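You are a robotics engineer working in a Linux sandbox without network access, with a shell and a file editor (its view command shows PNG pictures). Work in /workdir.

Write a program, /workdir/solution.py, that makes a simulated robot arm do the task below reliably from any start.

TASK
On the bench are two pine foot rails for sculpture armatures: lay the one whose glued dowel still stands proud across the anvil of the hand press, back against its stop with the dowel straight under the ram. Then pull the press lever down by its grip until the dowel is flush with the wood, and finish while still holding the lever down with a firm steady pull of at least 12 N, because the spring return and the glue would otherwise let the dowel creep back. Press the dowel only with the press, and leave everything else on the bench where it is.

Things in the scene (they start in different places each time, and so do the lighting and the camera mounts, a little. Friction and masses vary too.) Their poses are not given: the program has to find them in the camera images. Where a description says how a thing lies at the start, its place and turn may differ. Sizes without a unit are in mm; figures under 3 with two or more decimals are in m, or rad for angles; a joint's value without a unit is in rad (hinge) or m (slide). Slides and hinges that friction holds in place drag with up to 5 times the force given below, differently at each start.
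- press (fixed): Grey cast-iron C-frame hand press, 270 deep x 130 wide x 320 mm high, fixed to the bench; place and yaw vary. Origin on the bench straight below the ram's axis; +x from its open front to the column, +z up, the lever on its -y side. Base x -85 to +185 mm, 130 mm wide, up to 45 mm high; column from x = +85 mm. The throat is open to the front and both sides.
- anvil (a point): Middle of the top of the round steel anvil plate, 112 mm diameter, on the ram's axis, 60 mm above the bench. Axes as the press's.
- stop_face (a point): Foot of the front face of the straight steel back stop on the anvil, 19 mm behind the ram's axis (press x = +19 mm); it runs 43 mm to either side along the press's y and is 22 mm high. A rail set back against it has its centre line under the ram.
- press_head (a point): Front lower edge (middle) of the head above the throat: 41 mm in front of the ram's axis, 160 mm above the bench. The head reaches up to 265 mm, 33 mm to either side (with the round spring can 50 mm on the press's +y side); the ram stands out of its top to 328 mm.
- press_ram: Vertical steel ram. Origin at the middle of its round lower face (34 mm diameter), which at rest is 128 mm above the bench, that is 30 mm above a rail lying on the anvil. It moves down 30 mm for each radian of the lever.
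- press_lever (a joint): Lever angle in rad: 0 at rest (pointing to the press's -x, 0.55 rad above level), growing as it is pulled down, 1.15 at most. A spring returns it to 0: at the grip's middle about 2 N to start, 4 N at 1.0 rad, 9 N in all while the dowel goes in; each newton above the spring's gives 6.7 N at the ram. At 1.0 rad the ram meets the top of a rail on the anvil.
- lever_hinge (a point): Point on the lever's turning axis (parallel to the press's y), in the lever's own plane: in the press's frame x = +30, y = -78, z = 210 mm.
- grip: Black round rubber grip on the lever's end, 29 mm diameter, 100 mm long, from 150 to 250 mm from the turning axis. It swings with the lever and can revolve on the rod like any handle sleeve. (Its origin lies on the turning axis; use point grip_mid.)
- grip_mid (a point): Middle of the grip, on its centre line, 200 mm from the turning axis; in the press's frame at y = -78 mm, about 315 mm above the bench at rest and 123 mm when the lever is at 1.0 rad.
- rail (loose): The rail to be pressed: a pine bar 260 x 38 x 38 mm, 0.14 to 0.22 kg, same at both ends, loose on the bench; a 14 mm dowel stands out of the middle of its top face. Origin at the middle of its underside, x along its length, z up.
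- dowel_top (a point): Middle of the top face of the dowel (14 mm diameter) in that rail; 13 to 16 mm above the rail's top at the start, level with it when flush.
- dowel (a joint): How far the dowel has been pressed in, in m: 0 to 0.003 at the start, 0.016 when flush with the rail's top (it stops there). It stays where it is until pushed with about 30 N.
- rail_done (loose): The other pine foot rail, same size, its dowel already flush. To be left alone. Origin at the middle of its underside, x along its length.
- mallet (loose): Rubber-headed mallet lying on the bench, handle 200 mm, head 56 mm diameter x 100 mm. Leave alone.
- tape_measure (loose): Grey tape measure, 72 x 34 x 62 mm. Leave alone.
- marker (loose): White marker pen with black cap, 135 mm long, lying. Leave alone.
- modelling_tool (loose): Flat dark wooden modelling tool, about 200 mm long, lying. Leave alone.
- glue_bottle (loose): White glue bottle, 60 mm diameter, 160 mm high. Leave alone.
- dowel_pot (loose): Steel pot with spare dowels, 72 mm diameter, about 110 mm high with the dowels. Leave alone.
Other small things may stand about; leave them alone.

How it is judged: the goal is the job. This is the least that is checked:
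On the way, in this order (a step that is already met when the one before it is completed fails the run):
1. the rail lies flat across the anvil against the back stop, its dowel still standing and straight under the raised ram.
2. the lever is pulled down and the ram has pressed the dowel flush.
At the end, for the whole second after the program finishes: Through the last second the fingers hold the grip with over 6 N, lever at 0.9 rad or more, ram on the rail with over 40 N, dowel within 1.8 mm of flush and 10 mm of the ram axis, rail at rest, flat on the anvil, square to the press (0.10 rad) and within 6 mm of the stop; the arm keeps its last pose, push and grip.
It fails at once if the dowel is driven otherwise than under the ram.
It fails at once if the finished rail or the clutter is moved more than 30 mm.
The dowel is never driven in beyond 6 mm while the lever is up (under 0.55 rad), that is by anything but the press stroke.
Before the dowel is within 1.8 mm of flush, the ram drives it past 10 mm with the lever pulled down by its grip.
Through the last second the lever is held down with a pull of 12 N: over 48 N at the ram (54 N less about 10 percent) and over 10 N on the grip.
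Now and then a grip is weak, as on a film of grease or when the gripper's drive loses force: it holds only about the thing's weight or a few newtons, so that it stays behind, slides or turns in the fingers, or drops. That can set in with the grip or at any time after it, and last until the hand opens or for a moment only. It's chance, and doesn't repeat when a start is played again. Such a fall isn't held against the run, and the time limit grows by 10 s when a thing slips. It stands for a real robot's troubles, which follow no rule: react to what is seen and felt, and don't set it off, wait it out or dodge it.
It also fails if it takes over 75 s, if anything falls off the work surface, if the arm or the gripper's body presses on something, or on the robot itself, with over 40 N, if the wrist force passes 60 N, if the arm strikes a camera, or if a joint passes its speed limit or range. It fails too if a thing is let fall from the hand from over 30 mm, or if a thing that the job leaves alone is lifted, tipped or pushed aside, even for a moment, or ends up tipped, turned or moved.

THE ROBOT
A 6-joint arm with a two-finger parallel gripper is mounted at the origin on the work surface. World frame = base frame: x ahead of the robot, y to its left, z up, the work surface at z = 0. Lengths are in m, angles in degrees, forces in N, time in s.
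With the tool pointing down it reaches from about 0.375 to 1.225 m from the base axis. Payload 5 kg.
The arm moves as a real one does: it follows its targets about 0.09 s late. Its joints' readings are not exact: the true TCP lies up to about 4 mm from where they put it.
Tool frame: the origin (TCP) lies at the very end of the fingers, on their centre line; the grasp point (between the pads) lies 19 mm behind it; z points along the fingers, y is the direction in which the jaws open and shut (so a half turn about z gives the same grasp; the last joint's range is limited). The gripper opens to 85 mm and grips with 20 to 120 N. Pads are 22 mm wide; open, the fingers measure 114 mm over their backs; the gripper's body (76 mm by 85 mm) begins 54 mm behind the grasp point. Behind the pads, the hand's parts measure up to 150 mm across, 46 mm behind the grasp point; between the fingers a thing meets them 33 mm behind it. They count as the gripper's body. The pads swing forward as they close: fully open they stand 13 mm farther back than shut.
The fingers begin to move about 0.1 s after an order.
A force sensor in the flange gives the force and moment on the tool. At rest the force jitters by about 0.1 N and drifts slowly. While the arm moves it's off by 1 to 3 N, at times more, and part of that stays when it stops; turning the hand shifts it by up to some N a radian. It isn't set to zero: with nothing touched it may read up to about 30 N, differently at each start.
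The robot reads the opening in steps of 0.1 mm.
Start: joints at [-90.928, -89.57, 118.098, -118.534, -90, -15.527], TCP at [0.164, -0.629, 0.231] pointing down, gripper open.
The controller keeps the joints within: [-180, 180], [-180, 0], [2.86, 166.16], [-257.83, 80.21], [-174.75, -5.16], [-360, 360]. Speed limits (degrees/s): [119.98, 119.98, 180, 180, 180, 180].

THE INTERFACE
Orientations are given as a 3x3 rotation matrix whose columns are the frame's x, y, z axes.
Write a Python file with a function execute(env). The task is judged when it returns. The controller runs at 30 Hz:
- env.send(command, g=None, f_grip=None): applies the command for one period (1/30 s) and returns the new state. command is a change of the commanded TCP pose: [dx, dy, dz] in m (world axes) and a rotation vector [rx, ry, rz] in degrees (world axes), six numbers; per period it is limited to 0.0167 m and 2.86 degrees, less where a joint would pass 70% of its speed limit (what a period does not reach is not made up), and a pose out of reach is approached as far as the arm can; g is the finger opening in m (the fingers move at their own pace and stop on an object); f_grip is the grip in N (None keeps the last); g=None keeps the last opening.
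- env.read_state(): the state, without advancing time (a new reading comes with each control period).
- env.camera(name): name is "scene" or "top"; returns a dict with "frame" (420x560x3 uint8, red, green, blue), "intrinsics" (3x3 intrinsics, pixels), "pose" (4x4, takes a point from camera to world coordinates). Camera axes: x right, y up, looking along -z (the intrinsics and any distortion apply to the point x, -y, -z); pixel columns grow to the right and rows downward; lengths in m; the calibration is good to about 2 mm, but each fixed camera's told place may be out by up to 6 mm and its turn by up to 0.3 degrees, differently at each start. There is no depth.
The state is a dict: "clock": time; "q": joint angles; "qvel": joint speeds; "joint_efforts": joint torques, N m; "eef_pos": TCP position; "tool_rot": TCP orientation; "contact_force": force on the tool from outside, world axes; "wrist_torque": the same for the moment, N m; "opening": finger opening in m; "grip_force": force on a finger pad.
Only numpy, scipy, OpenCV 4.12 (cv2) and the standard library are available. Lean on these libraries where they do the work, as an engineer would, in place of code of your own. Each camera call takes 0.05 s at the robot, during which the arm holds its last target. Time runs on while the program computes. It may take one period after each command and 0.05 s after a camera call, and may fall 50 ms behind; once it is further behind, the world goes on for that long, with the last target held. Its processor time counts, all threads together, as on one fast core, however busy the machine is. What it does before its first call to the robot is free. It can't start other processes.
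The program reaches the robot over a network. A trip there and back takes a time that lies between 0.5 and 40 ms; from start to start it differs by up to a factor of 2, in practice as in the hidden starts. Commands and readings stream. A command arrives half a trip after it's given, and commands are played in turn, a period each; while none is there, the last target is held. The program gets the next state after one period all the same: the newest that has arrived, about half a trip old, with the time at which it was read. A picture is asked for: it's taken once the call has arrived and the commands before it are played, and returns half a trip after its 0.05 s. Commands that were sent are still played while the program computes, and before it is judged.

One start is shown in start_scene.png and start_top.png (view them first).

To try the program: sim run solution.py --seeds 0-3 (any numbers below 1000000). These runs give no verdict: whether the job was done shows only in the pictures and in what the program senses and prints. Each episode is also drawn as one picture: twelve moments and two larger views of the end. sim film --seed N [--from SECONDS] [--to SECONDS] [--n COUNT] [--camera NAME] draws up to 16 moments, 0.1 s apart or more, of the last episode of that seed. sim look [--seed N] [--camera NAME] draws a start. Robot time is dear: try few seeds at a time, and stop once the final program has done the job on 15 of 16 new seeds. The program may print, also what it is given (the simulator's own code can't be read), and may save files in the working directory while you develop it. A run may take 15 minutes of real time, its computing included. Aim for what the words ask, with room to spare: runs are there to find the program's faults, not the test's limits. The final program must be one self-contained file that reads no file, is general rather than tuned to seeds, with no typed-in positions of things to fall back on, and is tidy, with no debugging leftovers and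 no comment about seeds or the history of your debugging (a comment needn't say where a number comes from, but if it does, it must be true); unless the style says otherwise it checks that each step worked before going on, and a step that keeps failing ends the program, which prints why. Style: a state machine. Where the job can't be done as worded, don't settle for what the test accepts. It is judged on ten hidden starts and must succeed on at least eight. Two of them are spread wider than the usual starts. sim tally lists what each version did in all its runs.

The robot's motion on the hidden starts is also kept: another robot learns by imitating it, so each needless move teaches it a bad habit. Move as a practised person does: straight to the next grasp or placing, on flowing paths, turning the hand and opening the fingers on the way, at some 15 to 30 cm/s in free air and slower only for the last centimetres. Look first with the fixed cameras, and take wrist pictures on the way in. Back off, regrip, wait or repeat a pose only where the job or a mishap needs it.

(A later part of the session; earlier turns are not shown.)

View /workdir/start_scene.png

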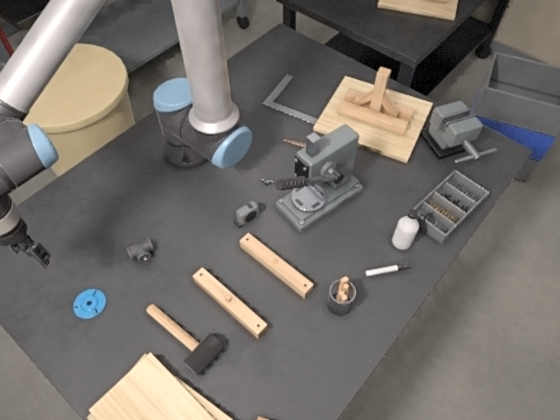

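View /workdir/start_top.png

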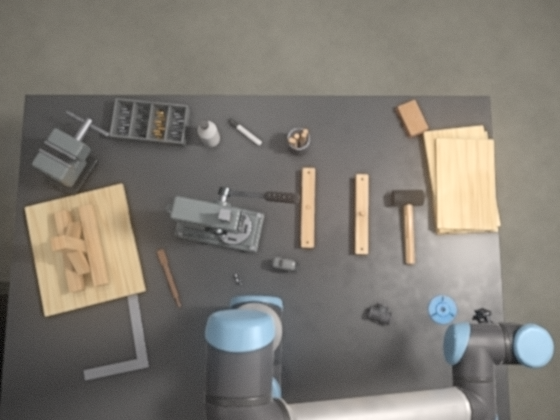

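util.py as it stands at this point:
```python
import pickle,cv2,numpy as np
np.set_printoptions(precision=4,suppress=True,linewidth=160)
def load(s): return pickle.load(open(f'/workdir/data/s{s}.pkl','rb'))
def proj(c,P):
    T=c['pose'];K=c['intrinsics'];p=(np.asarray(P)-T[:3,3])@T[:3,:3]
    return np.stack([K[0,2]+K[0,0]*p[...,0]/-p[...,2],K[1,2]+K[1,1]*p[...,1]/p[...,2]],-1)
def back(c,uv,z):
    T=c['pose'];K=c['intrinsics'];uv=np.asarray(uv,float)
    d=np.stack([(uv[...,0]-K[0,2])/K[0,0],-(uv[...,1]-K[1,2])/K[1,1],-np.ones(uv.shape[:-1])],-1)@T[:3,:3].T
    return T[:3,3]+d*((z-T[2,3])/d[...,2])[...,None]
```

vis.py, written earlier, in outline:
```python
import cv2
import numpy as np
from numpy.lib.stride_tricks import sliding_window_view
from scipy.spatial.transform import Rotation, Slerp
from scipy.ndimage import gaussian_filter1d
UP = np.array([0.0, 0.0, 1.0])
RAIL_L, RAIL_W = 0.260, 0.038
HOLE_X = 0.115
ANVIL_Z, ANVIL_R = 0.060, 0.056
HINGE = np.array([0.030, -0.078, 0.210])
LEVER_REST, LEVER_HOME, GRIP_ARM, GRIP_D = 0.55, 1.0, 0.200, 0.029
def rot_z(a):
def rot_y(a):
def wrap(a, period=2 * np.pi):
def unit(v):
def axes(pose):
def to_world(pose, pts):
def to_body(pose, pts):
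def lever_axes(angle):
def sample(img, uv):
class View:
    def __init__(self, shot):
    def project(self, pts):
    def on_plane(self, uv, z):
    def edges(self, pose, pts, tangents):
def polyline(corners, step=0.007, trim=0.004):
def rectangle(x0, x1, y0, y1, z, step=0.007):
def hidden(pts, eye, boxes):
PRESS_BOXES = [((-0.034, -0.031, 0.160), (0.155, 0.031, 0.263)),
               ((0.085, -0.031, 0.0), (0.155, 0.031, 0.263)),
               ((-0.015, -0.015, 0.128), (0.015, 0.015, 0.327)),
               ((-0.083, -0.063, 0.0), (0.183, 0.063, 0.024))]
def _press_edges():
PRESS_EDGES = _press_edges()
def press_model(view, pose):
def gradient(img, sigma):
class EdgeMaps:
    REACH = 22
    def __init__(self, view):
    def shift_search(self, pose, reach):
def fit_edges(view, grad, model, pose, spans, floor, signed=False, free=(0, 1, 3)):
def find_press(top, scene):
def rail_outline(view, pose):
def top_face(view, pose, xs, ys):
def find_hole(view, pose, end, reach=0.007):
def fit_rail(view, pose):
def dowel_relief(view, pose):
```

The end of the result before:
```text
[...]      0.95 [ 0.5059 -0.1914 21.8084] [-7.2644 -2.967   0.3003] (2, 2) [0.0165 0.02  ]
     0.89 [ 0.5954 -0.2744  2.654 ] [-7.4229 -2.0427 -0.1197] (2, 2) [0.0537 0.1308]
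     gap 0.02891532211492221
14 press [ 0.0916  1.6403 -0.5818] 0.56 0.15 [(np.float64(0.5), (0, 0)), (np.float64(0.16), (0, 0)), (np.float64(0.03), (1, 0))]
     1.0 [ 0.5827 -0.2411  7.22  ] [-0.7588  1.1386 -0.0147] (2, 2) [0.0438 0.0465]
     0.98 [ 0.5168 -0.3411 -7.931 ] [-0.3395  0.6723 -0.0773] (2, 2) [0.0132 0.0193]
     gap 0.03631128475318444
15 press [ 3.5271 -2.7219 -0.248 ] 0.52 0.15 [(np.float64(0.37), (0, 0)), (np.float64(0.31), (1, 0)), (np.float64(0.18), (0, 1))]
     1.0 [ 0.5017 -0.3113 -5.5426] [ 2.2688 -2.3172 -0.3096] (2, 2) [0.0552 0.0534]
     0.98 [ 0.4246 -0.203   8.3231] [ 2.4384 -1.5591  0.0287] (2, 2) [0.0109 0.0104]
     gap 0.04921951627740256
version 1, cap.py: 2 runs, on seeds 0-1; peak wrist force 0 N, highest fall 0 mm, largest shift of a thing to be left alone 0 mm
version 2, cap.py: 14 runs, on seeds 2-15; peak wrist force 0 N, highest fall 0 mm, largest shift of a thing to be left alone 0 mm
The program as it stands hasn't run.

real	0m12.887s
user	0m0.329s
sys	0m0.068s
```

```bash
cd /workdir; for s in $(seq 106 199); do for c in top scene; do f=$(sim look --seed $s --camera $c | awk '{print $2}'); mv $f looks/${c}_$s.png; done; done
cat > calib_looks.py <<'E'
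from util import *
sift=cv2.SIFT_create(contrastThreshold=0.02);bf=cv2.BFMatcher()
def feats(f):
    g=cv2.resize(cv2.cvtColor(f,cv2.COLOR_RGB2GRAY),None,fx=2,fy=2);k,d=sift.detectAndCompute(g,None)
    return np.array([p.pt for p in k])/2-.25,d
ref={n:[] for n in('top','scene')}
for s in range(16):
    for n in ref:
        c=load(s)[n];p,d=feats(c['frame']);P=back(c,p,0.015)
        m=(P[:,0]>0)&(P[:,0]<.97)&(np.abs(P[:,1])<.8)&((P[:,1]>.4)|(P[:,1]<-.55)|((P[:,0]<.3)&(P[:,1]<-.3)&(P[:,0]>.18)))
        ref[n].append((P[m],d[m],c))
F=np.diag([1.,-1,-1])
from scipy.optimize import least_squares
from scipy.spatial.transform import Rotation as Ro
for s in range(100,200):
    out={}
    for n in ref:
        f=cv2.imread(f'looks/{n}_{s}.png')[...,::-1].copy();p,d=feats(f);A=[];B=[]
        for P,dd,c in ref[n]:
            for a,b in bf.knnMatch(dd,d,k=2):
                if a.distance<.7*b.distance: A.append(P[a.queryIdx]);B.append(p[a.trainIdx])
        A=np.array(A);B=np.array(B);K=c['intrinsics']
        T0=c['pose'].copy();T0[:3,3]=np.mean([r[2]['pose'][:3,3] for r in ref[n]],0)
        def mk(x):
            T=T0.copy();T[:3,:3]=Ro.from_rotvec(x[:3]).as_matrix()@T0[:3,:3];T[:3,3]+=x[3:];return dict(pose=T,intrinsics=K,frame=f)
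        x=np.zeros(6)
        for fs in (10,2): x=least_squares(lambda x:np.r_[(proj(mk(x),A)-B).ravel(),x[3:]*100],x,loss='cauchy',f_scale=fs).x
        out[n]=mk(x)
    pickle.dump(out,open(f'data/s{s}.pkl','wb'))
E
python3 calib_looks.py
cat > t3.py <<'E'
from util import *
from vis import *
cv2.setNumThreads(1)
def anti(view,pose):
    xs, ys = np.arange(-32, 33) * 0.001, np.arange(-12, 13) * 0.001
    face = top_face(view, pose, xs, ys)
    plain = np.abs(xs) > 0.02
    slope, level = np.polyfit(xs[plain], face[plain], 1)
    r = cv2.GaussianBlur(face - xs[:, None] * slope - level, (0, 0), 2.0)[np.abs(xs) < 0.016]
    return ((r-r[::-1,::-1])/2).std()
res=[];tiles=[]
for s in list(range(16))+list(range(100,200)):
    d=load(s);V=[View(d['top']),View(d['scene'])]
    P,sc,q=find_press(*V);F=find_rails(*V)
    rel=np.array([[dowel_relief(v,p) or np.nan for v,p in zip(V,f[1])] for f in F[:2]])
    an=np.array([[anti(v,p) for v,p in zip(V,f[1])] for f in F[:2]])
    k=int(np.nansum(rel[1]-rel[0])>0)
    a,b=F[k][1].mean(0),F[1-k][1].mean(0)
    L=np.stack([np.linspace(-.13,.13,53),np.zeros(53),np.zeros(53)],1)
    g=to_world(a,(-.1,0,0));gap=np.linalg.norm(g-to_world(b,L),axis=-1).min()-.038
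    pm=np.mean(P,0)
    print(s,'P',np.round(pm[[0,1,3]]*(1,1,57.3),2),np.round((P[1]-P[0])[[0,1,3]]*(1e3,1e3,57.3),0),round(sc,2),'Q',np.round([f[0] for f in F[:3]],2),sum(F[k][2]),sum(F[1-k][2]),'rel',np.round(rel[k]/rel[1-k],1),np.round(an[k]/an[1-k],1),'gap %.0f r %.3f'%(gap*1e3,np.hypot(*g[:2])),np.round(to_body(pm,a[:3])[:2],2),round(a[3]*57.3))
    tiles.append(np.vstack([np.hstack([np.clip((lambda t:(t-np.median(t))*300+160)(top_face(v,p,np.arange(-.025,.025,.0007),np.arange(-.018,.018,.0007))),0,255) for v,p in zip(V,F[j][1])]) for j in (k,1-k)]))
    tiles[-1]=np.pad(tiles[-1],3)
tiles+= [0*tiles[0]]*4
cv2.imwrite('pics/a.png',np.vstack([np.hstack(tiles[i:i+15]) for i in range(0,120,15)]).astype(np.uint8))
E
python3 t3.py
```

View /workdir/pics/a.png

```text
0 P [ 0.6  -0.01 76.19] [-11.   3.  -0.] 0.53 Q [0.93 0.8  0.45] 4 4 rel [2.7 9.8] [ 2.7 10.8] gap 85 r 0.478 [-0.24  0.03] 2
1 P [  0.59   0.06 103.03] [  7. -11.  -0.] 0.58 Q [1.   0.86 0.47] 4 4 rel [1.1 5.2] [ 2.4 11.1] gap 148 r 0.538 [-0.43  0.21] -17
2 P [ 0.46 -0.02 78.18] [-9.  4.  0.] 0.61 Q [0.92 0.91 0.45] 4 4 rel [nan 2.5] [0.2 8.5] gap 62 r 0.491 [-0.3  -0.09] -22
3 P [ 0.49  0.05 91.74] [ 0.  2. -1.] 0.55 Q [0.89 0.85 0.44] 4 4 rel [1.7 4. ] [2.8 5.1] gap 56 r 0.438 [-0.31  0.03] -8
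4 P [ 0.54  0.   77.59] [-2.  5. -0.] 0.54 Q [0.94 0.84 0.48] 4 3 rel [2.2 6.8] [2.2 6.1] gap 96 r 0.470 [-0.3  -0.01] -13
5 P [ 0.51  0.03 83.53] [-2. -3. -1.] 0.57 Q [0.93 0.93 0.39] 4 4 rel [1.6 5.4] [1.7 5.2] gap 136 r 0.509 [-0.22 -0.08] -8
6 P [ 0.44  0.14 86.55] [ 3.  5. -1.] 0.58 Q [0.94 0.85 0.42] 4 4 rel [2.1 5.1] [1.4 4.1] gap 222 r 0.426 [-0.26 -0.08] -1
7 P [ 0.46  0.13 81.27] [-2.  6. -1.] 0.52 Q [0.98 0.86 0.44] 4 4 rel [3.9 5.5] [3.9 6.8] gap 84 r 0.493 [-0.46 -0.06] 3
8 P [ 0.56  0.18 98.23] [ 8. -5. -0.] 0.57 Q [0.92 0.88 0.38] 4 4 rel [2.6 6.1] [3.9 9.7] gap 90 r 0.514 [-0.43  0.07] -10
9 P [ 0.51  0.11 98.13] [-12.   6.   1.] 0.59 Q [0.92 0.91 0.45] 4 4 rel [3.5 9.2] [3.6 7.4] gap 160 r 0.575 [-0.25 -0.11] 11
10 P [ 0.56  0.11 79.75] [ 4.  5. -1.] 0.53 Q [0.87 0.76 0.29] 4 3 rel [1.5 5.8] [3.  4.6] gap 136 r 0.557 [-0.46 -0.04] 8
11 P [ 0.59  0.07 76.42] [ 2. -4. -1.] 0.61 Q [0.94 0.82 0.46] 3 4 rel [1.6 3.8] [ 2.4 11.9] gap 190 r 0.504 [-0.15 -0.04] 1
12 P [ 0.54  0.11 80.23] [ 6. -9. -1.] 0.54 Q [0.99 0.94 0.42] 4 4 rel [7.  3.6] [8.8 4.5] gap 53 r 0.609 [-0.42 -0.15] -4
13 P [ 0.59  0.19 82.69] [-6. -3. -1.] 0.57 Q [0.95 0.89 0.4 ] 4 4 rel [3.3 6.5] [5.5 9.3] gap 39 r 0.566 [-0.46 -0.06] 3
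14 P [  0.51  -0.   100.23] [ 0.  2. -1.] 0.56 Q [1.   0.98 0.5 ] 4 4 rel [3.3 2.4] [5.7 7.6] gap 44 r 0.545 [-0.25 -0.03] 7
15 P [ 0.5   0.09 76.7 ] [ 4. -3. -0.] 0.52 Q [1.   0.98 0.37] 4 4 rel [5.1 5.1] [11.1  6.8] gap 57 r 0.504 [-0.39 -0.09] -6
100 P [ 0.6   0.04 77.08] [-1.  1. -0.] 0.59 Q [0.95 0.83 0.4 ] 4 4 rel [ 1.8 10.2] [ 2.1 11.7] gap 79 r 0.548 [-0.25 -0.06] -6
101 P [ 0.53  0.15 92.46] [-0. -1. -1.] 0.56 Q [0.96 0.84 0.5 ] 4 4 rel [1.6 5.2] [ 3.2 14.7] gap 116 r 0.486 [-0.44  0.07] 0
102 P [ 0.58  0.07 83.91] [ 0. -2. -1.] 0.53 Q [0.97 0.93 0.38] 4 4 rel [2.3 3.2] [9.9 6. ] gap 187 r 0.555 [-0.46  0.03] -2
103 P [  0.43   0.15 100.34] [-0.  1. -1.] 0.54 Q [0.92 0.88 0.44] 4 4 rel [3.4 3.7] [2.4 6.3] gap 223 r 0.401 [-0.24  0.  ] 19
104 P [ 0.61  0.13 79.  ] [-1.  0. -1.] 0.55 Q [0.96 0.88 0.45] 4 4 rel [1.9 4.9] [ 4.5 17.1] gap 136 r 0.467 [-0.36  0.02] -10
105 P [ 0.57  0.15 89.81] [-3.  0. -1.] 0.54 Q [1.   0.94 0.37] 4 4 rel [3.3 3.1] [6.5 6.5] gap 175 r 0.570 [-0.58  0.07] -15
106 P [ 0.53  0.15 88.75] [-5.  4. -1.] 0.59 Q [0.9  0.83 0.44] 4 4 rel [2.1 6.8] [ 4.3 18.9] gap 178 r 0.530 [-0.27 -0.09] -16
107 P [ 0.61  0.11 96.78] [-0.  2. -1.] 0.56 Q [0.96 0.94 0.44] 4 4 rel [2.6 5.5] [3.  6.9] gap 113 r 0.544 [-0.47  0.17] -1
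108 P [ 0.48  0.1  85.09] [ 2.  4. -1.] 0.55 Q [0.97 0.86 0.45] 4 4 rel [2.8 5. ] [ 5.3 12.8] gap 41 r 0.593 [-0.32 -0.18] 8
109 P [ 0.52  0.13 84.91] [ 4. -4. -0.] 0.58 Q [0.91 0.83 0.42] 4 4 rel [3.6 7.6] [4.5 9.3] gap 222 r 0.401 [-0.23  0.01] 3
110 P [ 0.54  0.08 89.98] [ 4. -1. -1.] 0.53 Q [1.   0.99 0.48] 4 4 rel [3.9 4.4] [3.1 6.4] gap 125 r 0.428 [-0.21  0.05] 22
111 P [ 0.48  0.13 94.02] [-1. -1. -1.] 0.53 Q [0.96 0.93 0.38] 4 4 rel [1.9 2.9] [7.  7.2] gap 157 r 0.507 [-0.33 -0.07] 3
112 P [ 0.59  0.12 75.58] [-2.  3. -1.] 0.56 Q [0.94 0.83 0.46] 4 4 rel [4.6 4.4] [6.4 4.3] gap 155 r 0.374 [-0.29  0.07] -1
113 P [ 0.49  0.06 92.99] [ 0. -2. -2.] 0.49 Q [0.92 0.87 0.46] 4 4 rel [3.6 7.5] [3.1 8.1] gap 67 r 0.510 [-0.38 -0.  ] -16
114 P [ 0.53  0.   95.44] [-1.  5. -0.] 0.6 Q [0.92 0.91 0.46] 4 4 rel [2.8 5.5] [ 9.5 11.3] gap 46 r 0.489 [-0.21  0.  ] -5
115 P [ 0.48  0.11 98.7 ] [-0.  2. -1.] 0.5 Q [0.99 0.86 0.3 ] 4 4 rel [5.  3.3] [12.9  8.6] gap 89 r 0.485 [-0.41  0.08] 9
116 P [ 0.57  0.17 87.83] [-1.  3. -1.] 0.54 Q [0.93 0.88 0.47] 4 4 rel [3.1 8.2] [2.9 5.7] gap 170 r 0.494 [-0.32 -0.01] 14
117 P [  0.95   0.68 239.91] [-37.  26.  -1.] 0.12 Q [1.   0.94 0.37] 4 4 rel [6.2 4.1] [6.5 4.9] gap 89 r 0.470 [1.1  0.08] -10
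118 P [ 0.51  0.14 81.59] [-4.  1.  0.] 0.55 Q [0.89 0.81 0.44] 4 4 rel [3.  6.5] [2.3 6.3] gap 178 r 0.504 [-0.54  0.01] 2
119 P [ 0.59  0.05 79.5 ] [-1.  0. -1.] 0.57 Q [0.88 0.84 0.46] 4 4 rel [1.8 5.4] [2.4 5. ] gap 155 r 0.388 [-0.21  0.09] -22
120 P [ 0.61  0.13 94.42] [ 6. -4. -0.] 0.56 Q [0.95 0.92 0.38] 4 4 rel [1.7 4.4] [ 3.3 12. ] gap 148 r 0.553 [-0.24 -0.01] 13
121 P [ 0.52  0.02 91.83] [-3.  8. -1.] 0.51 Q [0.96 0.93 0.5 ] 4 4 rel [1.6 3.6] [3.6 9.1] gap 105 r 0.396 [-0.26  0.12] 3
122 P [ 0.6   0.16 81.24] [ 1. -0. -0.] 0.47 Q [1.   0.94 0.45] 4 4 rel [3.4 8.5] [5.5 5.4] gap 243 r 0.390 [-0.3   0.08] -18
123 P [ 0.56 -0.03 80.53] [-2.  3. -1.] 0.54 Q [1.   0.93 0.42] 4 4 rel [3.6 5. ] [12.9  6.3] gap 209 r 0.541 [-0.43  0.05] -19
124 P [ 0.61  0.16 96.98] [-3.  2. -1.] 0.55 Q [0.95 0.94 0.37] 4 4 rel [2.3 3.6] [6.8 8.9] gap 45 r 0.454 [-0.41  0.18] -8
125 P [ 0.62 -0.01 81.04] [-5.  1.  1.] 0.55 Q [0.93 0.85 0.43] 4 4 rel [1.5 4.9] [1.2 6. ] gap 197 r 0.594 [-0.46  0.07] 5
126 P [ 0.52  0.02 89.17] [ 1.  4. -1.] 0.54 Q [0.99 0.92 0.34] 4 4 rel [9.2 7.1] [11.1  9.5] gap 142 r 0.425 [-0.18  0.04] 16
127 P [  0.59   0.09 101.67] [-1.  2. -0.] 0.51 Q [1.   0.91 0.46] 4 4 rel [2.5 3.3] [4.5 6.6] gap 150 r 0.428 [-0.23  0.15] 0
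128 P [ 0.62  0.14 87.1 ] [ 1. -2. -1.] 0.58 Q [0.92 0.8  0.49] 4 4 rel [3.2 6.8] [3.2 7.6] gap 125 r 0.485 [-0.28  0.06] 20
129 P [  0.55   0.13 101.22] [ 2. -0. -1.] 0.52 Q [0.94 0.89 0.46] 4 4 rel [1.7 4.7] [ 3.7 12.8] gap 124 r 0.582 [-0.47  0.06] -11
130 P [ 0.49 -0.02 87.16] [-8.  5. -0.] 0.61 Q [0.85 0.77 0.45] 4 4 rel [3.4 6. ] [0.9 5.7] gap 143 r 0.448 [-0.22 -0.  ] -4
131 P [ 0.58  0.01 80.07] [-0. -5. -0.] 0.54 Q [0.95 0.81 0.41] 4 4 rel [2.2 3.7] [3.1 4. ] gap 155 r 0.418 [-0.28  0.08] -20
132 P [  0.44   0.17 100.38] [-4.  1.  1.] 0.53 Q [0.97 0.97 0.45] 4 4 rel [2.1 6.7] [3.5 7.7] gap 161 r 0.549 [-0.29 -0.13] 30
133 P [ 0.51  0.07 91.93] [-6.  2. -0.] 0.6 Q [0.94 0.86 0.42] 4 4 rel [1.8 5.1] [ 7.2 13. ] gap 65 r 0.471 [-0.3   0.01] 5
134 P [ 0.58  0.1  98.16] [ 3.  0. -1.] 0.55 Q [1.   0.94 0.45] 4 4 rel [1.4 2.9] [2.4 5.6] gap 77 r 0.409 [-0.34  0.22] -3
135 P [  0.48  -0.01 103.76] [-5. -3. -0.] 0.56 Q [0.82 0.81 0.43] 4 4 rel [3.5 6.8] [ 3. 12.] gap 116 r 0.497 [-0.22 -0.02] -17
136 P [ 0.59 -0.05 86.32] [-0.  1. -0.] 0.58 Q [0.92 0.44 0.42] 4 0 rel [1.5 0.8] [1.2 0.6] gap 396 r 0.475 [-0.18  0.04] -27
137 P [ 0.6  -0.02 93.22] [-0.  4. -0.] 0.6 Q [1.   0.98 0.37] 4 4 rel [5.8 6.3] [9.1 6.7] gap 73 r 0.393 [-0.19  0.19] 1
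138 P [  0.58   0.06 102.2 ] [-3.  3. -1.] 0.52 Q [0.94 0.93 0.42] 4 4 rel [3.1 6.6] [ 9.9 10.1] gap 114 r 0.596 [-0.37  0.06] 4
139 P [ 0.56  0.08 77.13] [-1.  5. -1.] 0.52 Q [0.98 0.96 0.42] 4 4 rel [2.5 3.2] [9.2 8.8] gap 39 r 0.549 [-0.3 -0.1] 5
140 P [ 0.59  0.09 81.9 ] [ 2.  3. -1.] 0.51 Q [0.87 0.83 0.43] 4 4 rel [4.3 7.3] [4.4 6.8] gap 43 r 0.600 [-0.38 -0.08] 2
141 P [ 0.61  0.07 80.7 ] [-7.  3. -0.] 0.55 Q [0.97 0.93 0.47] 4 4 rel [2.3 4.4] [ 2.6 14.8] gap 188 r 0.625 [-0.52 -0.02] -7
142 P [  0.46   0.07 102.83] [-5.  2. -0.] 0.58 Q [0.91 0.88 0.41] 4 4 rel [9.  9.6] [13.5  7.5] gap 222 r 0.470 [-0.21 -0.05] -11
143 P [ 0.63  0.06 94.27] [ 3.  0. -1.] 0.57 Q [0.99 0.94 0.38] 4 4 rel [1.8 2.8] [ 4.1 11.1] gap 92 r 0.564 [-0.35  0.06] -9
144 P [ 0.55  0.04 78.11] [ 0.  3. -0.] 0.56 Q [0.92 0.91 0.44] 4 4 rel [1.7 5.4] [ 1.7 10.3] gap 94 r 0.624 [-0.38 -0.13] 9
145 P [ 0.52  0.05 81.3 ] [ 0. -1. -1.] 0.61 Q [0.88 0.83 0.37] 4 3 rel [2.3 7. ] [2.2 5.5] gap 262 r 0.528 [-0.49  0.04] 3
146 P [ 0.6   0.1  84.82] [ 3.  3. -1.] 0.5 Q [1.   0.79 0.41] 4 4 rel [3.2 4.7] [6.5 7.5] gap 250 r 0.639 [-0.56  0.  ] -1
147 P [ 0.48  0.12 91.3 ] [ 2.  1. -0.] 0.55 Q [0.98 0.98 0.39] 4 4 rel [2.9 3.5] [9.9 8.8] gap 78 r 0.614 [-0.34 -0.19] 2
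148 P [ 0.46  0.11 94.64] [ 2.  0. -1.] 0.51 Q [1.   0.98 0.4 ] 4 4 rel [9.1 3.3] [21.8  4.2] gap 41 r 0.483 [-0.4  -0.01] -12
149 P [ 0.53 -0.03 96.61] [ 1. -2. -1.] 0.55 Q [1.   0.97 0.36] 4 4 rel [2.3 2.7] [5.1 3.4] gap 46 r 0.466 [-0.26  0.1 ] 2
150 P [ 0.45  0.16 84.98] [ 1.  1. -0.] 0.56 Q [0.92 0.88 0.38] 4 4 rel [4.1 7.2] [4.6 8.7] gap 61 r 0.597 [-0.41 -0.22] -6
151 P [ 0.57  0.04 95.21] [-6.  4.  0.] 0.55 Q [0.83 0.81 0.46] 4 4 rel [2.  5.3] [4.7 5.4] gap 115 r 0.420 [-0.26  0.13] -14
152 P [ 0.44  0.12 90.47] [-0.  2. -0.] 0.53 Q [0.95 0.95 0.43] 4 4 rel [4.  3.3] [10.9  6.8] gap 202 r 0.429 [-0.22 -0.08] 3
153 P [  0.6    0.09 100.18] [ 2. -2. -0.] 0.55 Q [0.96 0.95 0.44] 4 4 rel [ 2.9 10.9] [ 2.9 10.5] gap 54 r 0.492 [-0.34  0.16] 5
154 P [ 0.56  0.12 81.14] [ 2. -2. -1.] 0.53 Q [0.95 0.92 0.5 ] 4 4 rel [5.4 9.1] [ 7.2 17.2] gap 191 r 0.603 [-0.57 -0.02] 6
155 P [ 0.61  0.13 93.97] [ 1.  2. -0.] 0.57 Q [1.   1.   0.36] 4 4 rel [2.8 3. ] [9.7 5.2] gap 71 r 0.540 [-0.42  0.11] 16
156 P [ 0.43 -0.04 77.74] [ 5. -3.  0.] 0.59 Q [0.96 0.94 0.39] 4 4 rel [nan 2.6] [0.4 6.6] gap 246 r 0.586 [-0.4  -0.12] 3
157 P [ 0.56  0.17 80.9 ] [-2.  0. -0.] 0.53 Q [0.88 0.75 0.43] 4 4 rel [2.6 5.9] [1.7 7.4] gap 250 r 0.636 [-0.61 -0.08] 9
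158 P [ 0.54  0.11 92.37] [-6. -1. -1.] 0.56 Q [0.95 0.8  0.46] 4 4 rel [2.1 6. ] [6.7 6.2] gap 134 r 0.552 [-0.34 -0.01] 28
159 P [ 0.48  0.18 83.01] [-2.  2. -0.] 0.5 Q [1.   0.87 0.47] 4 4 rel [3.4 2. ] [8.  3.6] gap 152 r 0.506 [-0.4  -0.11] 5
160 P [ 0.47  0.15 93.49] [ 2.  2. -1.] 0.49 Q [0.99 0.96 0.46] 4 4 rel [4.1 2.2] [5.3 3.9] gap 61 r 0.503 [-0.38 -0.06] -25
161 P [ 0.46  0.04 82.51] [-2.  1. -1.] 0.53 Q [0.96 0.85 0.43] 4 4 rel [2.5 2.4] [6.2 4.6] gap 91 r 0.457 [-0.4  -0.01] -29
162 P [ 0.55  0.05 98.72] [-4.  6.  0.] 0.55 Q [0.93 0.89 0.22] 4 4 rel [4.2 9.5] [ 7.4 13.8] gap 58 r 0.470 [-0.28  0.08] -4
163 P [ 0.6   0.14 98.38] [-1.  6. -1.] 0.52 Q [0.95 0.95 0.46] 4 4 rel [3.7 7.3] [ 9.3 11.2] gap 56 r 0.587 [-0.44  0.06] -3
164 P [ 0.61  0.02 80.28] [ 2.  6. -0.] 0.59 Q [0.9  0.84 0.45] 4 4 rel [1.2 4. ] [8.2 6.5] gap 142 r 0.526 [-0.41  0.06] -3
165 P [  0.52   0.16 102.3 ] [-3.  1. -1.] 0.54 Q [0.96 0.38 0.38] 4 0 rel [3. 6.] [1.1 4.5] gap 770 r 0.625 [-0.61  0.11] -6
166 P [ 0.5   0.16 81.48] [-3.  5. -0.] 0.52 Q [0.99 0.98 0.45] 4 4 rel [1.8 2. ] [3.  6.4] gap 92 r 0.615 [-0.36 -0.22] 3
167 P [ 0.6  0.1 79.9] [ 4.  0. -0.] 0.55 Q [1.   0.93 0.42] 4 4 rel [7.6 5.6] [12.4  6.9] gap 251 r 0.600 [-0.56 -0.  ] -4
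168 P [ 0.49 -0.06 98.61] [-4. -0. -0.] 0.53 Q [0.94 0.84 0.5 ] 4 4 rel [nan 5.1] [0.1 3.6] gap 108 r 0.495 [-0.18  0.01] 22
169 P [ 0.61  0.14 96.36] [-1.  3. -1.] 0.54 Q [0.94 0.94 0.49] 4 4 rel [4.8 4.4] [ 9.9 10. ] gap 44 r 0.551 [-0.44  0.1 ] -2
170 P [  0.52   0.16 103.35] [ 1.  4. -0.] 0.53 Q [1.   0.89 0.38] 4 4 rel [3.1 2.7] [7.9 3.3] gap 221 r 0.452 [-0.28  0.05] -5
171 P [ 0.6   0.15 83.14] [-5.  1. -0.] 0.57 Q [0.91 0.85 0.38] 4 4 rel [4.1 6.3] [5.5 7.6] gap 121 r 0.571 [-0.49 -0.01] 10
172 P [ 0.58  0.09 84.33] [ 3.  4. -1.] 0.56 Q [0.97 0.94 0.47] 4 4 rel [2.3 4.6] [2.9 4.5] gap 42 r 0.387 [-0.31  0.13] 11
173 P [ 0.47  0.16 89.3 ] [ 5. -2. -1.] 0.52 Q [1.   1.   0.38] 4 4 rel [3.4 3.9] [5.2 5.6] gap 49 r 0.567 [-0.49 -0.09] -4
174 P [ 0.55  0.13 87.02] [-1.  2. -0.] 0.49 Q [0.94 0.86 0.43] 4 4 rel [2.6 6.2] [3.  5.2] gap 138 r 0.337 [-0.27  0.13] 7
175 P [ 0.49  0.11 75.96] [-2.  4. -1.] 0.53 Q [0.95 0.93 0.44] 4 4 rel [3.1 3.2] [7.2 3.9] gap 200 r 0.455 [-0.22 -0.1 ] 9
176 P [  0.55   0.03 100.49] [ 4. -2. -1.] 0.57 Q [0.96 0.92 0.46] 4 4 rel [9.4 7.8] [ 9.5 13.8] gap 66 r 0.538 [-0.32  0.05] -4
177 P [ 0.49  0.06 90.9 ] [-2.  1. -0.] 0.51 Q [0.93 0.92 0.46] 4 4 rel [1.7 7.1] [1.6 7.2] gap 43 r 0.479 [-0.33 -0.01] -13
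178 P [ 0.62  0.05 97.46] [-0.  0. -1.] 0.56 Q [1.   0.92 0.5 ] 4 4 rel [4.9 3.3] [8.3 6.4] gap 127 r 0.581 [-0.41  0.16] 18
179 P [ 0.58  0.1  79.18] [-2.  3. -1.] 0.55 Q [0.97 0.92 0.5 ] 4 4 rel [3.5 8.2] [ 3.5 11.1] gap 70 r 0.478 [-0.37  0.02] 10
180 P [ 0.61  0.07 81.67] [ 4.  2. -0.] 0.5 Q [0.89 0.89 0.46] 4 4 rel [1.2 5.1] [0.9 7.9] gap 282 r 0.567 [-0.51  0.09] 16
181 P [ 0.52  0.14 92.69] [ 3. -4. -1.] 0.57 Q [0.94 0.91 0.46] 4 4 rel [6.4 5.8] [7.2 8.9] gap 64 r 0.584 [-0.39 -0.1 ] -15
182 P [ 0.42  0.12 83.62] [ 1. -0. -1.] 0.54 Q [1.   0.99 0.46] 4 4 rel [3.5 5.4] [7.1 7.2] gap 123 r 0.436 [-0.41 -0.07] -24
183 P [ 0.51  0.09 77.56] [-6.  1. -0.] 0.57 Q [0.95 0.92 0.42] 4 4 rel [1.4 3.7] [ 2.8 11.8] gap 58 r 0.415 [-0.34 -0.01] -13
184 P [ 0.58  0.2  95.82] [-1.  1. -1.] 0.51 Q [0.99 0.96 0.47] 4 4 rel [3.2 3.2] [6.7 5.8] gap 36 r 0.465 [-0.49  0.16] -11
185 P [ 0.56  0.05 86.69] [-1.  0. -1.] 0.55 Q [0.94 0.92 0.33] 4 4 rel [1.1 2.1] [4.3 5.3] gap 51 r 0.540 [-0.36 -0.02] -20
186 P [ 0.51  0.02 96.32] [ 2. -2. -1.] 0.54 Q [0.94 0.9  0.43] 4 3 rel [2.5 3.9] [ 6.8 10.1] gap 184 r 0.473 [-0.38  0.13] -15
187 P [ 0.51  0.16 83.84] [ 2.  1. -1.] 0.52 Q [1.   0.96 0.42] 4 4 rel [3.9 4.4] [3.9 7.5] gap 86 r 0.412 [-0.39  0.02] -11
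188 P [ 0.6   0.16 93.23] [ 4. -1. -1.] 0.57 Q [0.93 0.91 0.49] 4 4 rel [1.3 3.5] [0.9 3.5] gap 56 r 0.563 [-0.44  0.03] -11
189 P [ 0.59  0.16 99.36] [-0.  2. -0.] 0.52 Q [1.   0.99 0.41] 4 4 rel [6.6 2.5] [7.4 2.5] gap 84 r 0.602 [-0.45  0.05] 9
190 P [ 0.6   0.05 94.43] [-2.  1. -0.] 0.54 Q [0.94 0.91 0.37] 4 4 rel [0.9 4.5] [1.4 6.9] gap 164 r 0.388 [-0.18  0.15] 5
191 P [ 0.58  0.13 86.88] [ 1.  2. -1.] 0.59 Q [0.9  0.89 0.43] 4 4 rel [1.4 3. ] [4.4 3.8] gap 184 r 0.503 [-0.26 -0.02] -1
192 P [ 0.54  0.07 78.31] [ 1.  1. -0.] 0.57 Q [1.   0.91 0.31] 4 4 rel [5.7 9.1] [ 6.4 13.3] gap 166 r 0.585 [-0.35 -0.11] 23
193 P [ 0.59  0.09 79.25] [ 2. -2. -0.] 0.51 Q [1.   1.   0.32] 4 4 rel [4.9 5.6] [ 5.4 11.5] gap 68 r 0.534 [-0.43  0.01] 10
194 P [ 0.58  0.2  89.35] [ 1.  2. -1.] 0.6 Q [0.97 0.82 0.48] 4 4 rel [0.8 3.8] [ 1.5 14.2] gap 194 r 0.367 [-0.38  0.15] -18
195 P [ 0.43  0.01 84.15] [-4.  0. -0.] 0.59 Q [0.87 0.81 0.21] 4 4 rel [nan 4.9] [0.2 4.5] gap 139 r 0.568 [-0.25 -0.17] 28
196 P [  0.55   0.03 102.25] [-6.  5. -0.] 0.55 Q [0.92 0.83 0.43] 4 4 rel [1.8 5.4] [1.4 5.3] gap 117 r 0.441 [-0.32  0.21] -11
197 P [ 0.6   0.03 91.63] [-0. -2. -0.] 0.54 Q [1.   0.99 0.35] 4 4 rel [5.4 3.3] [5.5 4.6] gap 188 r 0.610 [-0.47  0.07] -21
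198 P [ 0.59  0.15 91.79] [ 2.  1. -1.] 0.58 Q [0.92 0.86 0.42] 4 4 rel [2.4 5.8] [2.2 3.1] gap 206 r 0.367 [-0.22  0.14] 12
199 P [ 0.6   0.2  79.06] [ 2.  0. -1.] 0.51 Q [1.   1.   0.17] 4 4 rel [5.1 3.5] [6.4 6.1] gap 133 r 0.619 [-0.56 -0.11] -1
```

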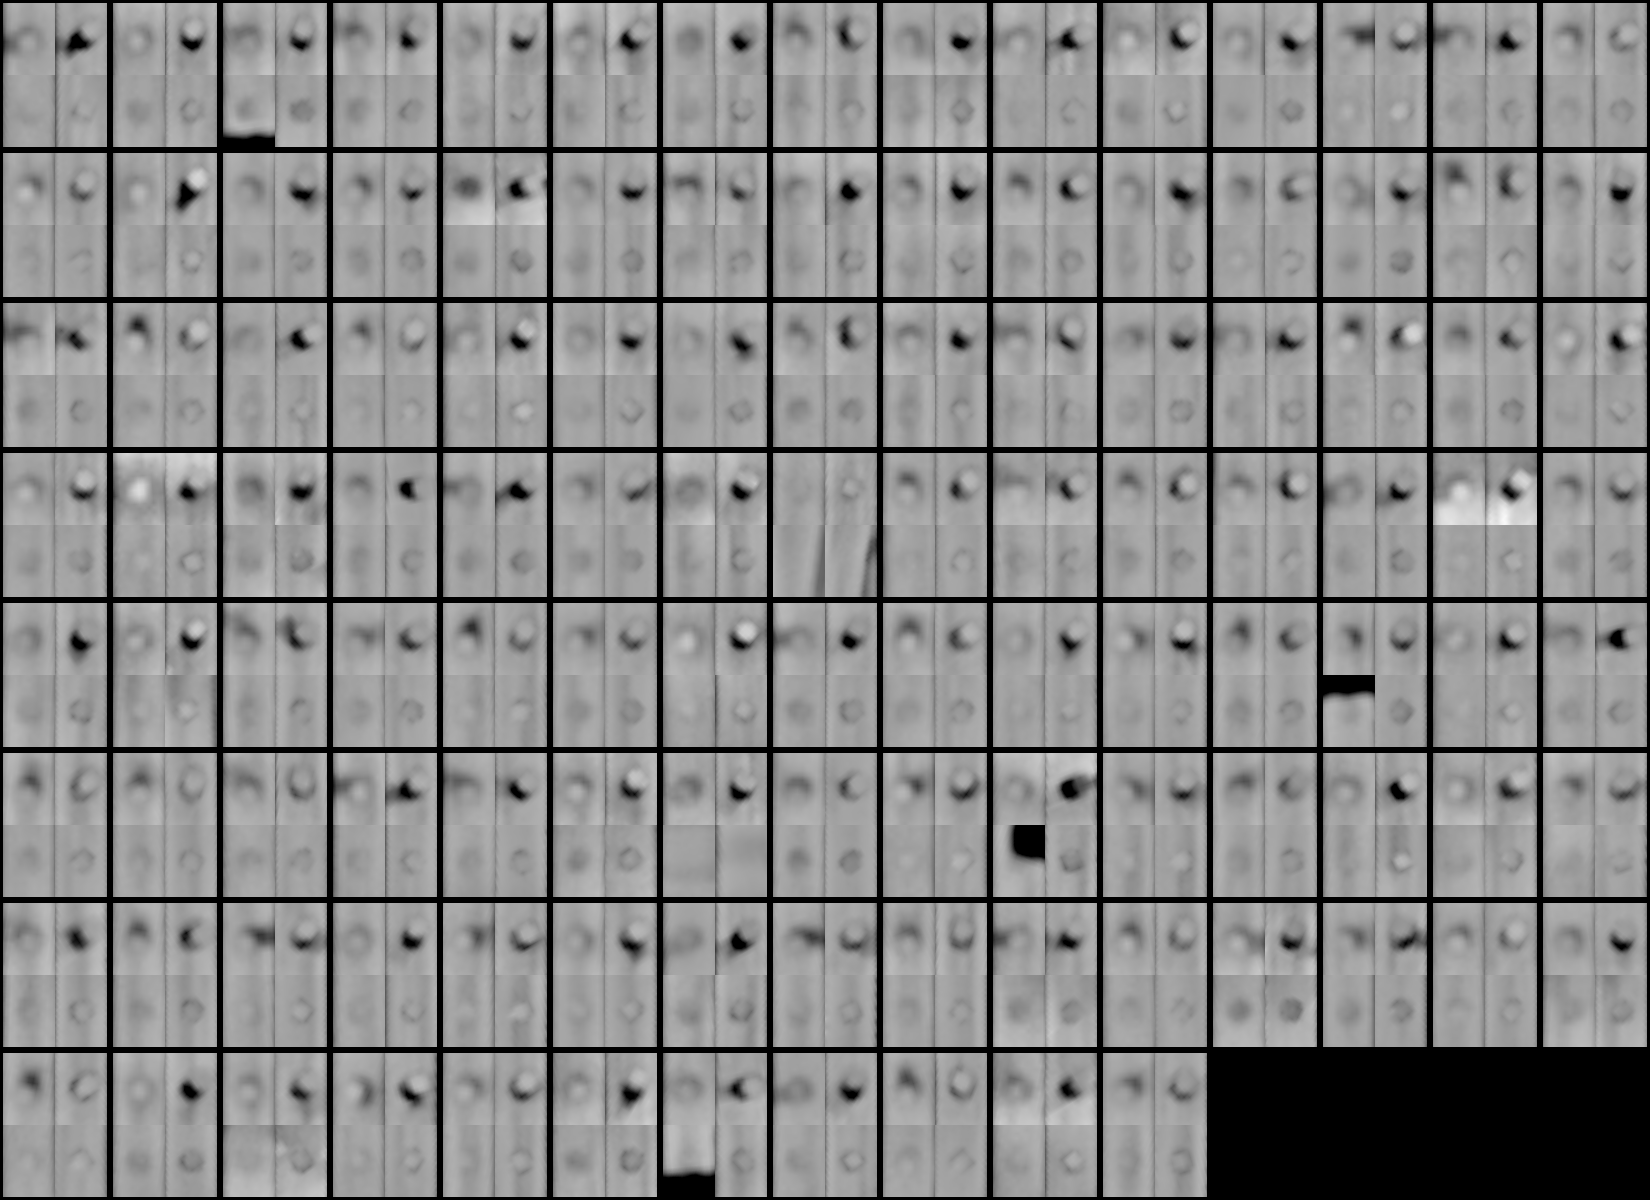

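```bash
cd /workdir; python3 - <<'E'
from util import *
from vis import *
r=[]
for s in (117,136,165):
    d=load(s);V=[View(d['top']),View(d['scene'])]
    r.append(np.hstack([d['top']['frame'],d['scene']['frame'],np.dstack([V[0].wood*200]*3).astype(np.uint8)]))
    for f in find_rails(*V): print(s,f[0],f[1][0],f[2])
cv2.imwrite('pics/a.png',np.vstack(r)[...,::-1])
E
```

View /workdir/pics/a.png

```text
117 0.9955357142857143 [ 0.4708 -0.3017  0.     -0.1728  0.    ] (2, 2)
117 0.9419642857142857 [ 0.5516 -0.1827  0.     -0.1131  0.    ] (2, 2)
117 0.3705357142857143 [ 0.4907 -0.7142  0.     -1.5332  0.    ] (0, 0)
117 0.3616071428571429 [ 0.5981 -0.5952  0.      0.0847  0.    ] (0, 0)
117 0.1875 [ 0.4553 -0.5124  0.      0.0203  0.    ] (0, 0)
136 0.9241071428571428 [ 0.5309 -0.2216  0.     -0.4699  0.    ] (2, 2)
136 0.4375 [ 0.5938 -0.6     0.      0.0911  0.    ] (0, 0)
136 0.42410714285714285 [ 0.2695  0.4918  0.     -1.3125  0.    ] (0, 0)
136 0.375 [ 0.4905 -0.7188  0.     -1.5149  0.    ] (0, 0)
136 0.29910714285714285 [ 0.516  -0.4871  0.     -0.0195  0.    ] (0, 0)
165 0.9553571428571428 [ 0.5397 -0.4554  0.     -0.1022  0.    ] (2, 2)
165 0.375 [ 0.2768  0.4735  0.     -1.312   0.    ] (0, 0)
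165 0.375 [ 0.4909 -0.7194  0.     -1.5238  0.    ] (0, 0)
165 0.3169642857142857 [ 0.5882  0.5432  0.     -1.3224  0.    ] (0, 0)
165 0.26785714285714285 [ 0.6055 -0.3542  0.      0.1965  0.    ] (0, 0)
```

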